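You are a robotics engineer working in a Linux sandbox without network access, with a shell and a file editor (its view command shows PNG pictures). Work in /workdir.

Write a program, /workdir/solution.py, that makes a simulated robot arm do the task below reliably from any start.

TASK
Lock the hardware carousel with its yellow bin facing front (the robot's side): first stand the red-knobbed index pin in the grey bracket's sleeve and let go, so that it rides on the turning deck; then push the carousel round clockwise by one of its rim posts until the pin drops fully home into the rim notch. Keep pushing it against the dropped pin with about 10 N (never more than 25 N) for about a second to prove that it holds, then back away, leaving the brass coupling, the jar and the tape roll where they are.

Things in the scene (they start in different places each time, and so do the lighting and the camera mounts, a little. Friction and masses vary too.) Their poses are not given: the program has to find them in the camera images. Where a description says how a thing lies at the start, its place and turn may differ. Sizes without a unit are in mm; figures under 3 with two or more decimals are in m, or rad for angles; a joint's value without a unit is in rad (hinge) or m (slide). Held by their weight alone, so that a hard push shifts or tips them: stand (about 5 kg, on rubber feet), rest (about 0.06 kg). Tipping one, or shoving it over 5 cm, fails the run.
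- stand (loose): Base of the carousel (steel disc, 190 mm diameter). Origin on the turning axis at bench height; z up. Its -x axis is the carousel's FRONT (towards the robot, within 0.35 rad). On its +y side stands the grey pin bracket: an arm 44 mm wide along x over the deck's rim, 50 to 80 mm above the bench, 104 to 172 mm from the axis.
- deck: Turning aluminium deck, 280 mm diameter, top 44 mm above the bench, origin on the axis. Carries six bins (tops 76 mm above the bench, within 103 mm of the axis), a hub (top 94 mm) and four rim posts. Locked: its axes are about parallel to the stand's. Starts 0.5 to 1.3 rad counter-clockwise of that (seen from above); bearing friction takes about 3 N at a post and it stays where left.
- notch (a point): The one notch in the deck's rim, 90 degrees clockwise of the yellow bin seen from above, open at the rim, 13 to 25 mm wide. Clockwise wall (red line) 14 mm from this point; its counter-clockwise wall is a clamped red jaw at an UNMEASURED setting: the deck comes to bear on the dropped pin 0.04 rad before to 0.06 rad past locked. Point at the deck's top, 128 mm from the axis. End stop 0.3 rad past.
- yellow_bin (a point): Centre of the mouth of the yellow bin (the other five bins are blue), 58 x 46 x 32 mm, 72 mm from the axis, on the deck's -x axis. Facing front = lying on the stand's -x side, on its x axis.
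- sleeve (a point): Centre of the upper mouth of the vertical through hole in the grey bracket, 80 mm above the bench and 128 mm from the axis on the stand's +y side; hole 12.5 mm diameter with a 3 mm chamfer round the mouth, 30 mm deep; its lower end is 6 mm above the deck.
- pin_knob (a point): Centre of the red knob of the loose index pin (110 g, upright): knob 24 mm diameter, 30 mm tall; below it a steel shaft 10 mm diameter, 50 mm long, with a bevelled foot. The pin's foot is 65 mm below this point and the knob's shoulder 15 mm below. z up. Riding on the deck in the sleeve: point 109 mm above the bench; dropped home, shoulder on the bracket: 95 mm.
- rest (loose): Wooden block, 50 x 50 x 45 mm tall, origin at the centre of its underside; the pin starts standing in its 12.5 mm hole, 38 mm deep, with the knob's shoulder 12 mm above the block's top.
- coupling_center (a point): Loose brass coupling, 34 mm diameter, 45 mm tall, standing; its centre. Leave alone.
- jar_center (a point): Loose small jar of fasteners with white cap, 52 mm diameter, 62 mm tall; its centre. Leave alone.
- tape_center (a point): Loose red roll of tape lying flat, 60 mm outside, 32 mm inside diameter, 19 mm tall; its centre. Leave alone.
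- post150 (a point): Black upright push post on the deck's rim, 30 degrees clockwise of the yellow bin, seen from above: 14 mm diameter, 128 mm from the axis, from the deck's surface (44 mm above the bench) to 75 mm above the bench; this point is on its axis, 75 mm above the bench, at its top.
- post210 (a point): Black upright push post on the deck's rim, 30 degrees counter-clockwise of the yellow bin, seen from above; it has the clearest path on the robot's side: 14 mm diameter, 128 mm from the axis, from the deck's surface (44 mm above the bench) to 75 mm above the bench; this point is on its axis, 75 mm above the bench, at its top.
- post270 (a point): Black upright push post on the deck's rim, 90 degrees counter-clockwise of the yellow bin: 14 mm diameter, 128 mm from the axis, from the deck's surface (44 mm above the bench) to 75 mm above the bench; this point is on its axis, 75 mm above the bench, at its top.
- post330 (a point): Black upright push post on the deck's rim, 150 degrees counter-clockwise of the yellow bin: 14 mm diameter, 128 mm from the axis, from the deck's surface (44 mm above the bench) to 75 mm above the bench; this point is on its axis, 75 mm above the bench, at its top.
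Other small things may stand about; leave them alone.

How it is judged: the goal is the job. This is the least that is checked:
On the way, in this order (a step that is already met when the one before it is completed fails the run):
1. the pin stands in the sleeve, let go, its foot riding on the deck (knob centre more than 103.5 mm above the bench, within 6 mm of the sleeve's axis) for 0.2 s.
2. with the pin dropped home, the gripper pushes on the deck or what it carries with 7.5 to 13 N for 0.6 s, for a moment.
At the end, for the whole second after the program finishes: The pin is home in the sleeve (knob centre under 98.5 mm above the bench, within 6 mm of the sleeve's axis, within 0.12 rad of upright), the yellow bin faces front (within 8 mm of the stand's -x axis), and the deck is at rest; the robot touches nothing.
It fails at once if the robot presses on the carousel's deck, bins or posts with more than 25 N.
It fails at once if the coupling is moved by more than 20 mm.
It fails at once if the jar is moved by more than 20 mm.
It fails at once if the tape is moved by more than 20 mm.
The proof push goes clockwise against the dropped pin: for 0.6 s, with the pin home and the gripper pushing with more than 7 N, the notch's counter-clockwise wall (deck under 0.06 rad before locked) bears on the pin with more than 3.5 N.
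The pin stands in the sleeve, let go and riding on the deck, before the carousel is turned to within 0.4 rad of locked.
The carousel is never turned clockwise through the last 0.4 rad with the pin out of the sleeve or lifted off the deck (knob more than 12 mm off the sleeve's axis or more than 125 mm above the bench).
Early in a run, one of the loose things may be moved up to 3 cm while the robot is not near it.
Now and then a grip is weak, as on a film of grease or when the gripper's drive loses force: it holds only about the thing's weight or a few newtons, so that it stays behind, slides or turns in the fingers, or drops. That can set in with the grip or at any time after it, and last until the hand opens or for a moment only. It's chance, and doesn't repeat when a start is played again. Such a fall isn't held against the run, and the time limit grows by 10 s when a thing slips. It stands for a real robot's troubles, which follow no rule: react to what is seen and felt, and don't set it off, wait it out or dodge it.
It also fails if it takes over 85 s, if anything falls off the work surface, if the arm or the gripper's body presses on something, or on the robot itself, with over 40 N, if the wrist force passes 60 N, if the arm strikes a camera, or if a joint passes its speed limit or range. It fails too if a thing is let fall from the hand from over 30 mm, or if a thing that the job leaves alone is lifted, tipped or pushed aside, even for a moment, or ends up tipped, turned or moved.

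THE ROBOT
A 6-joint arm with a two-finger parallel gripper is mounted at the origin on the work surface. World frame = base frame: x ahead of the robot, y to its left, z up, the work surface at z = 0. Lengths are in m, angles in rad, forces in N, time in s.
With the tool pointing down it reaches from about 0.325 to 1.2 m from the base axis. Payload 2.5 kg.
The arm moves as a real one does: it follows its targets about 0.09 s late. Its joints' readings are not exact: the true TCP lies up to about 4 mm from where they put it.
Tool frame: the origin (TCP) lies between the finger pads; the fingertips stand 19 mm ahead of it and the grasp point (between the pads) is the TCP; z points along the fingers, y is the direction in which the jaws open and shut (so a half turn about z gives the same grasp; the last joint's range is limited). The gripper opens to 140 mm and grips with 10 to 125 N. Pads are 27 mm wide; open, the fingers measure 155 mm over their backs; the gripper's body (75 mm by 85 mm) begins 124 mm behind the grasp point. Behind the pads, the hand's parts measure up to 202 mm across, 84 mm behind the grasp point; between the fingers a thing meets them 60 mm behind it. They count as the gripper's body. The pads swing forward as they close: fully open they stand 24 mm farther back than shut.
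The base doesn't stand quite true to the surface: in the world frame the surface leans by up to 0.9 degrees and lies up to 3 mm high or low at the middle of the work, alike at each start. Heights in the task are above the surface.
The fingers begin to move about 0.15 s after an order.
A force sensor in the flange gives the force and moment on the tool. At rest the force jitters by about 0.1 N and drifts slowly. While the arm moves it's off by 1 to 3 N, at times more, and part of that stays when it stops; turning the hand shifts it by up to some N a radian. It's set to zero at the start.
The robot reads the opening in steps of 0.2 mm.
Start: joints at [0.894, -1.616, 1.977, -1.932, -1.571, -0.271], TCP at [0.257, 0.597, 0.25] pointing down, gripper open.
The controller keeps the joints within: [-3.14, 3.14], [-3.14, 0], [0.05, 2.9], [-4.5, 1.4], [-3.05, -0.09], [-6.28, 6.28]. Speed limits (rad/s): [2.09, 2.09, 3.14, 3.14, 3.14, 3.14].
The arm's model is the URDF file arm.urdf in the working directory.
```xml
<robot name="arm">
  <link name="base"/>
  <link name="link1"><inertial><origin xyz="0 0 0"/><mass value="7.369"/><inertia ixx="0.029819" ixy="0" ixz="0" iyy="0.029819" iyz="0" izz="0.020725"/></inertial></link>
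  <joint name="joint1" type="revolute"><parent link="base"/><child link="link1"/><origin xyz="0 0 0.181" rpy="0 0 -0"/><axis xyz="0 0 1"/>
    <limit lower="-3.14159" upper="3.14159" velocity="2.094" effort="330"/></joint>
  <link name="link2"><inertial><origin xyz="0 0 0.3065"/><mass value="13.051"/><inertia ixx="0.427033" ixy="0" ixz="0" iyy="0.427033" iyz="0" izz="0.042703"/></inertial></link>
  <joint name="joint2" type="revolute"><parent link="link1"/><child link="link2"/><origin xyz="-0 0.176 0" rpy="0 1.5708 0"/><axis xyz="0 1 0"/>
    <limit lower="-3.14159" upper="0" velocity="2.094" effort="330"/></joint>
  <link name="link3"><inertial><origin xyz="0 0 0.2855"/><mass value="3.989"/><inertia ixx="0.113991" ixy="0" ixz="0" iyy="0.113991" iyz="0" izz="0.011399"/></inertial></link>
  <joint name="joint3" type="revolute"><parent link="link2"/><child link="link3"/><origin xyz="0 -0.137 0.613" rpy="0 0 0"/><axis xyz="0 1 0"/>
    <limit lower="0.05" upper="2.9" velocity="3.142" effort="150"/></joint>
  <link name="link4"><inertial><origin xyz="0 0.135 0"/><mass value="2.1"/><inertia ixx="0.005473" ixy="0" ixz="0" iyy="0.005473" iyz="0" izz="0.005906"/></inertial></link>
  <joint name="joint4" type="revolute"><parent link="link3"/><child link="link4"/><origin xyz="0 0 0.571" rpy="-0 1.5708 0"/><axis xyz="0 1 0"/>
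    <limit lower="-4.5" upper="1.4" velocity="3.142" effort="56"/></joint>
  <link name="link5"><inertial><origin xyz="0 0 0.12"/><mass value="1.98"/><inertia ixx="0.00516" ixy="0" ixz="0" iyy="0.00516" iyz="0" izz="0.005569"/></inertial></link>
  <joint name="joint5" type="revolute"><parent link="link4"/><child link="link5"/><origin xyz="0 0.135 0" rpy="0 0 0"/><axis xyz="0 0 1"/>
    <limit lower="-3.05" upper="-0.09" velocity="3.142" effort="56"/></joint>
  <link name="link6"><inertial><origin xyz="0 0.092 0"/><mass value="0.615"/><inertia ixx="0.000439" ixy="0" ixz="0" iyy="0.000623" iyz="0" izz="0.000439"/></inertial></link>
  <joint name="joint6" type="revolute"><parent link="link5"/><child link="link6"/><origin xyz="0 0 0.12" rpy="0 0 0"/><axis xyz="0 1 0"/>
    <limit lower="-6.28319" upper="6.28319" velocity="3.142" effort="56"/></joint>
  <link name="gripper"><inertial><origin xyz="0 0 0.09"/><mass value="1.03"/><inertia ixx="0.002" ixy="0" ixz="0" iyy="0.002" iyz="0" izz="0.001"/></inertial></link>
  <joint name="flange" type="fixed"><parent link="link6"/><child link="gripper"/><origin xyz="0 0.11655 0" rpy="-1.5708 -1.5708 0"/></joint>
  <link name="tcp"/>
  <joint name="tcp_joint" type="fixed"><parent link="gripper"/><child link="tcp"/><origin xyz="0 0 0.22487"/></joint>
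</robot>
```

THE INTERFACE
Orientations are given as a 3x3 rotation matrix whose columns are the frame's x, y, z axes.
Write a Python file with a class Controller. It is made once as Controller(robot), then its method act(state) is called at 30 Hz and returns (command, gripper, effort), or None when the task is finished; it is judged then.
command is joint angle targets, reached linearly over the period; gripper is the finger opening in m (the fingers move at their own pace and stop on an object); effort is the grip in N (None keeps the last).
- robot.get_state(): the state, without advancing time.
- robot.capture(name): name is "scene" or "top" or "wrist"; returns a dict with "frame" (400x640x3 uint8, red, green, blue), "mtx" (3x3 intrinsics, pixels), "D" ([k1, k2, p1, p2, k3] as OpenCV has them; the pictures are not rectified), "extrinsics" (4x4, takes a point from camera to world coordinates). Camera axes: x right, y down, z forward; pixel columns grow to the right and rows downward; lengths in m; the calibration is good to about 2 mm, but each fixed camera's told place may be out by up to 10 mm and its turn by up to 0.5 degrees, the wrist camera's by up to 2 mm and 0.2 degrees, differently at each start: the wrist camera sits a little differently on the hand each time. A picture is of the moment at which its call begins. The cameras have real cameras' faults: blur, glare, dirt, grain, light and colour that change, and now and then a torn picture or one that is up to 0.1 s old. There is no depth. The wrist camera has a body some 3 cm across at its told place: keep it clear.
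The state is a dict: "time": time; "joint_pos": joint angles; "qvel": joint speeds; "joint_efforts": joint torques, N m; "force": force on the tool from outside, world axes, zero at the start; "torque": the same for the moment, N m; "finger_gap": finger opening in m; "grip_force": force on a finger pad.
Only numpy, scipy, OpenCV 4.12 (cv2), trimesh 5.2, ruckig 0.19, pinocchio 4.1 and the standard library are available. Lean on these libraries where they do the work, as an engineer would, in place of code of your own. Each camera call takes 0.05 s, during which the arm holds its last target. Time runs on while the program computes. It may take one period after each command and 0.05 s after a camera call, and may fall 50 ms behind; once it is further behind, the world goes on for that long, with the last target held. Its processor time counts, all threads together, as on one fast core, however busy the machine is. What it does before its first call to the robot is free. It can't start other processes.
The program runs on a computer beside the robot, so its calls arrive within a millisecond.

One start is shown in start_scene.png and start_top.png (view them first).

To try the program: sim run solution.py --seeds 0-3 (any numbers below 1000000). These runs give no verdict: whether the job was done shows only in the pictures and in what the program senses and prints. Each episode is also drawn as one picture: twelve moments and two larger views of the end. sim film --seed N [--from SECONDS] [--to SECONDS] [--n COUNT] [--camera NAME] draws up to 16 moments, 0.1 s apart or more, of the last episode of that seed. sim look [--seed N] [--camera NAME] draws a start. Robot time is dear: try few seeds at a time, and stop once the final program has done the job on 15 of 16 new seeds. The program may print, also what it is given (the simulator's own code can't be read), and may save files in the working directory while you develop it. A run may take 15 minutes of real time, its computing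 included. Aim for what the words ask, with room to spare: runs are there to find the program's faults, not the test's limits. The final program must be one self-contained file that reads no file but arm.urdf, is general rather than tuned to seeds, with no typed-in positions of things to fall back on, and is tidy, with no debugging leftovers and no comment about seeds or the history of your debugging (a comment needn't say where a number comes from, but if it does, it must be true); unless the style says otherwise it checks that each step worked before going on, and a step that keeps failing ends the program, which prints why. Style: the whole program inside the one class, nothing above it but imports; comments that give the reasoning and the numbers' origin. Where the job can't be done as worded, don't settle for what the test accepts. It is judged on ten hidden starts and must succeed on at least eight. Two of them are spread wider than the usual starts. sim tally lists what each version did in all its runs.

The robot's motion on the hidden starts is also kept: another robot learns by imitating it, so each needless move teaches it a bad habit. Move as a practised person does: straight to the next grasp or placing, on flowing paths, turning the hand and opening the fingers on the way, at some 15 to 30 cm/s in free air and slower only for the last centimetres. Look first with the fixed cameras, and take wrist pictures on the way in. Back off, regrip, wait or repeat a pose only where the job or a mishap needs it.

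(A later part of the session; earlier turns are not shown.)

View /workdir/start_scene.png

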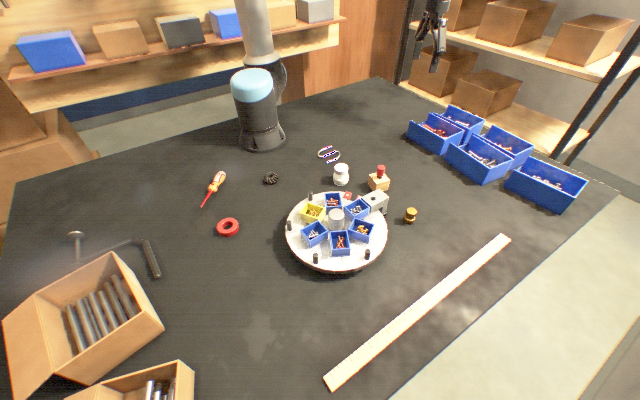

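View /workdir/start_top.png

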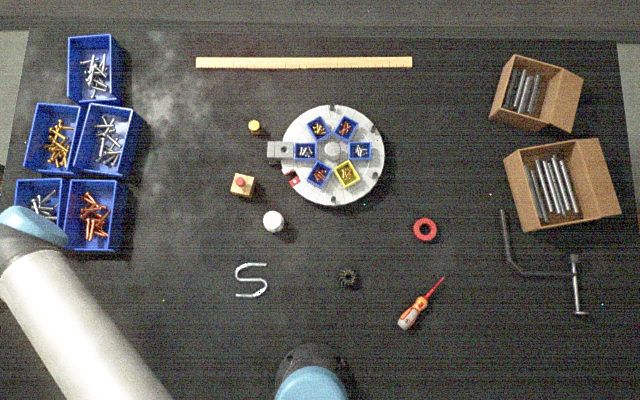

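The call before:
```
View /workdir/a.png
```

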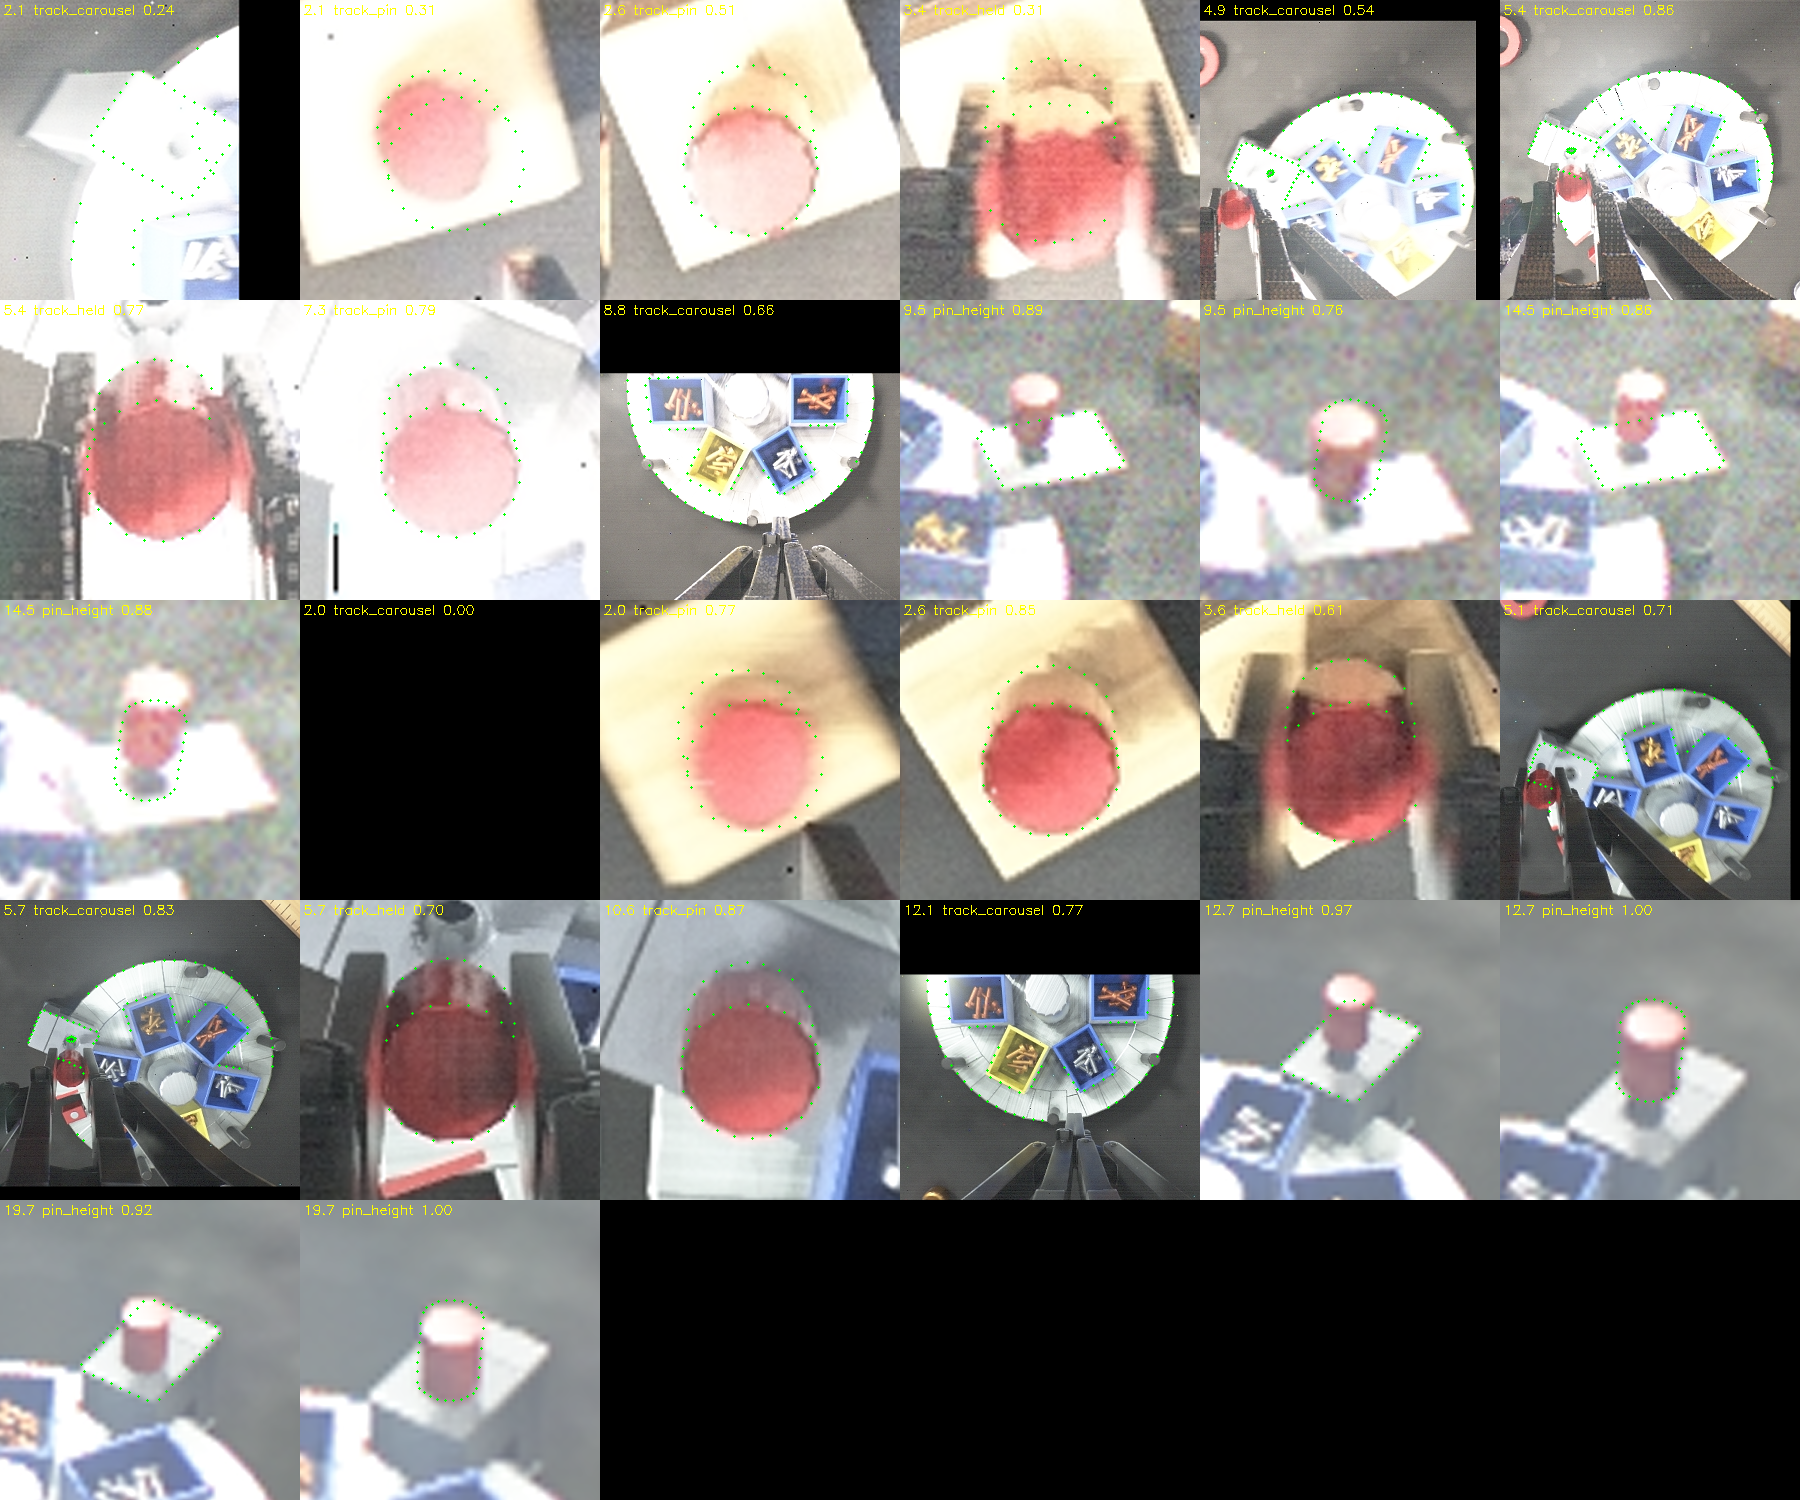

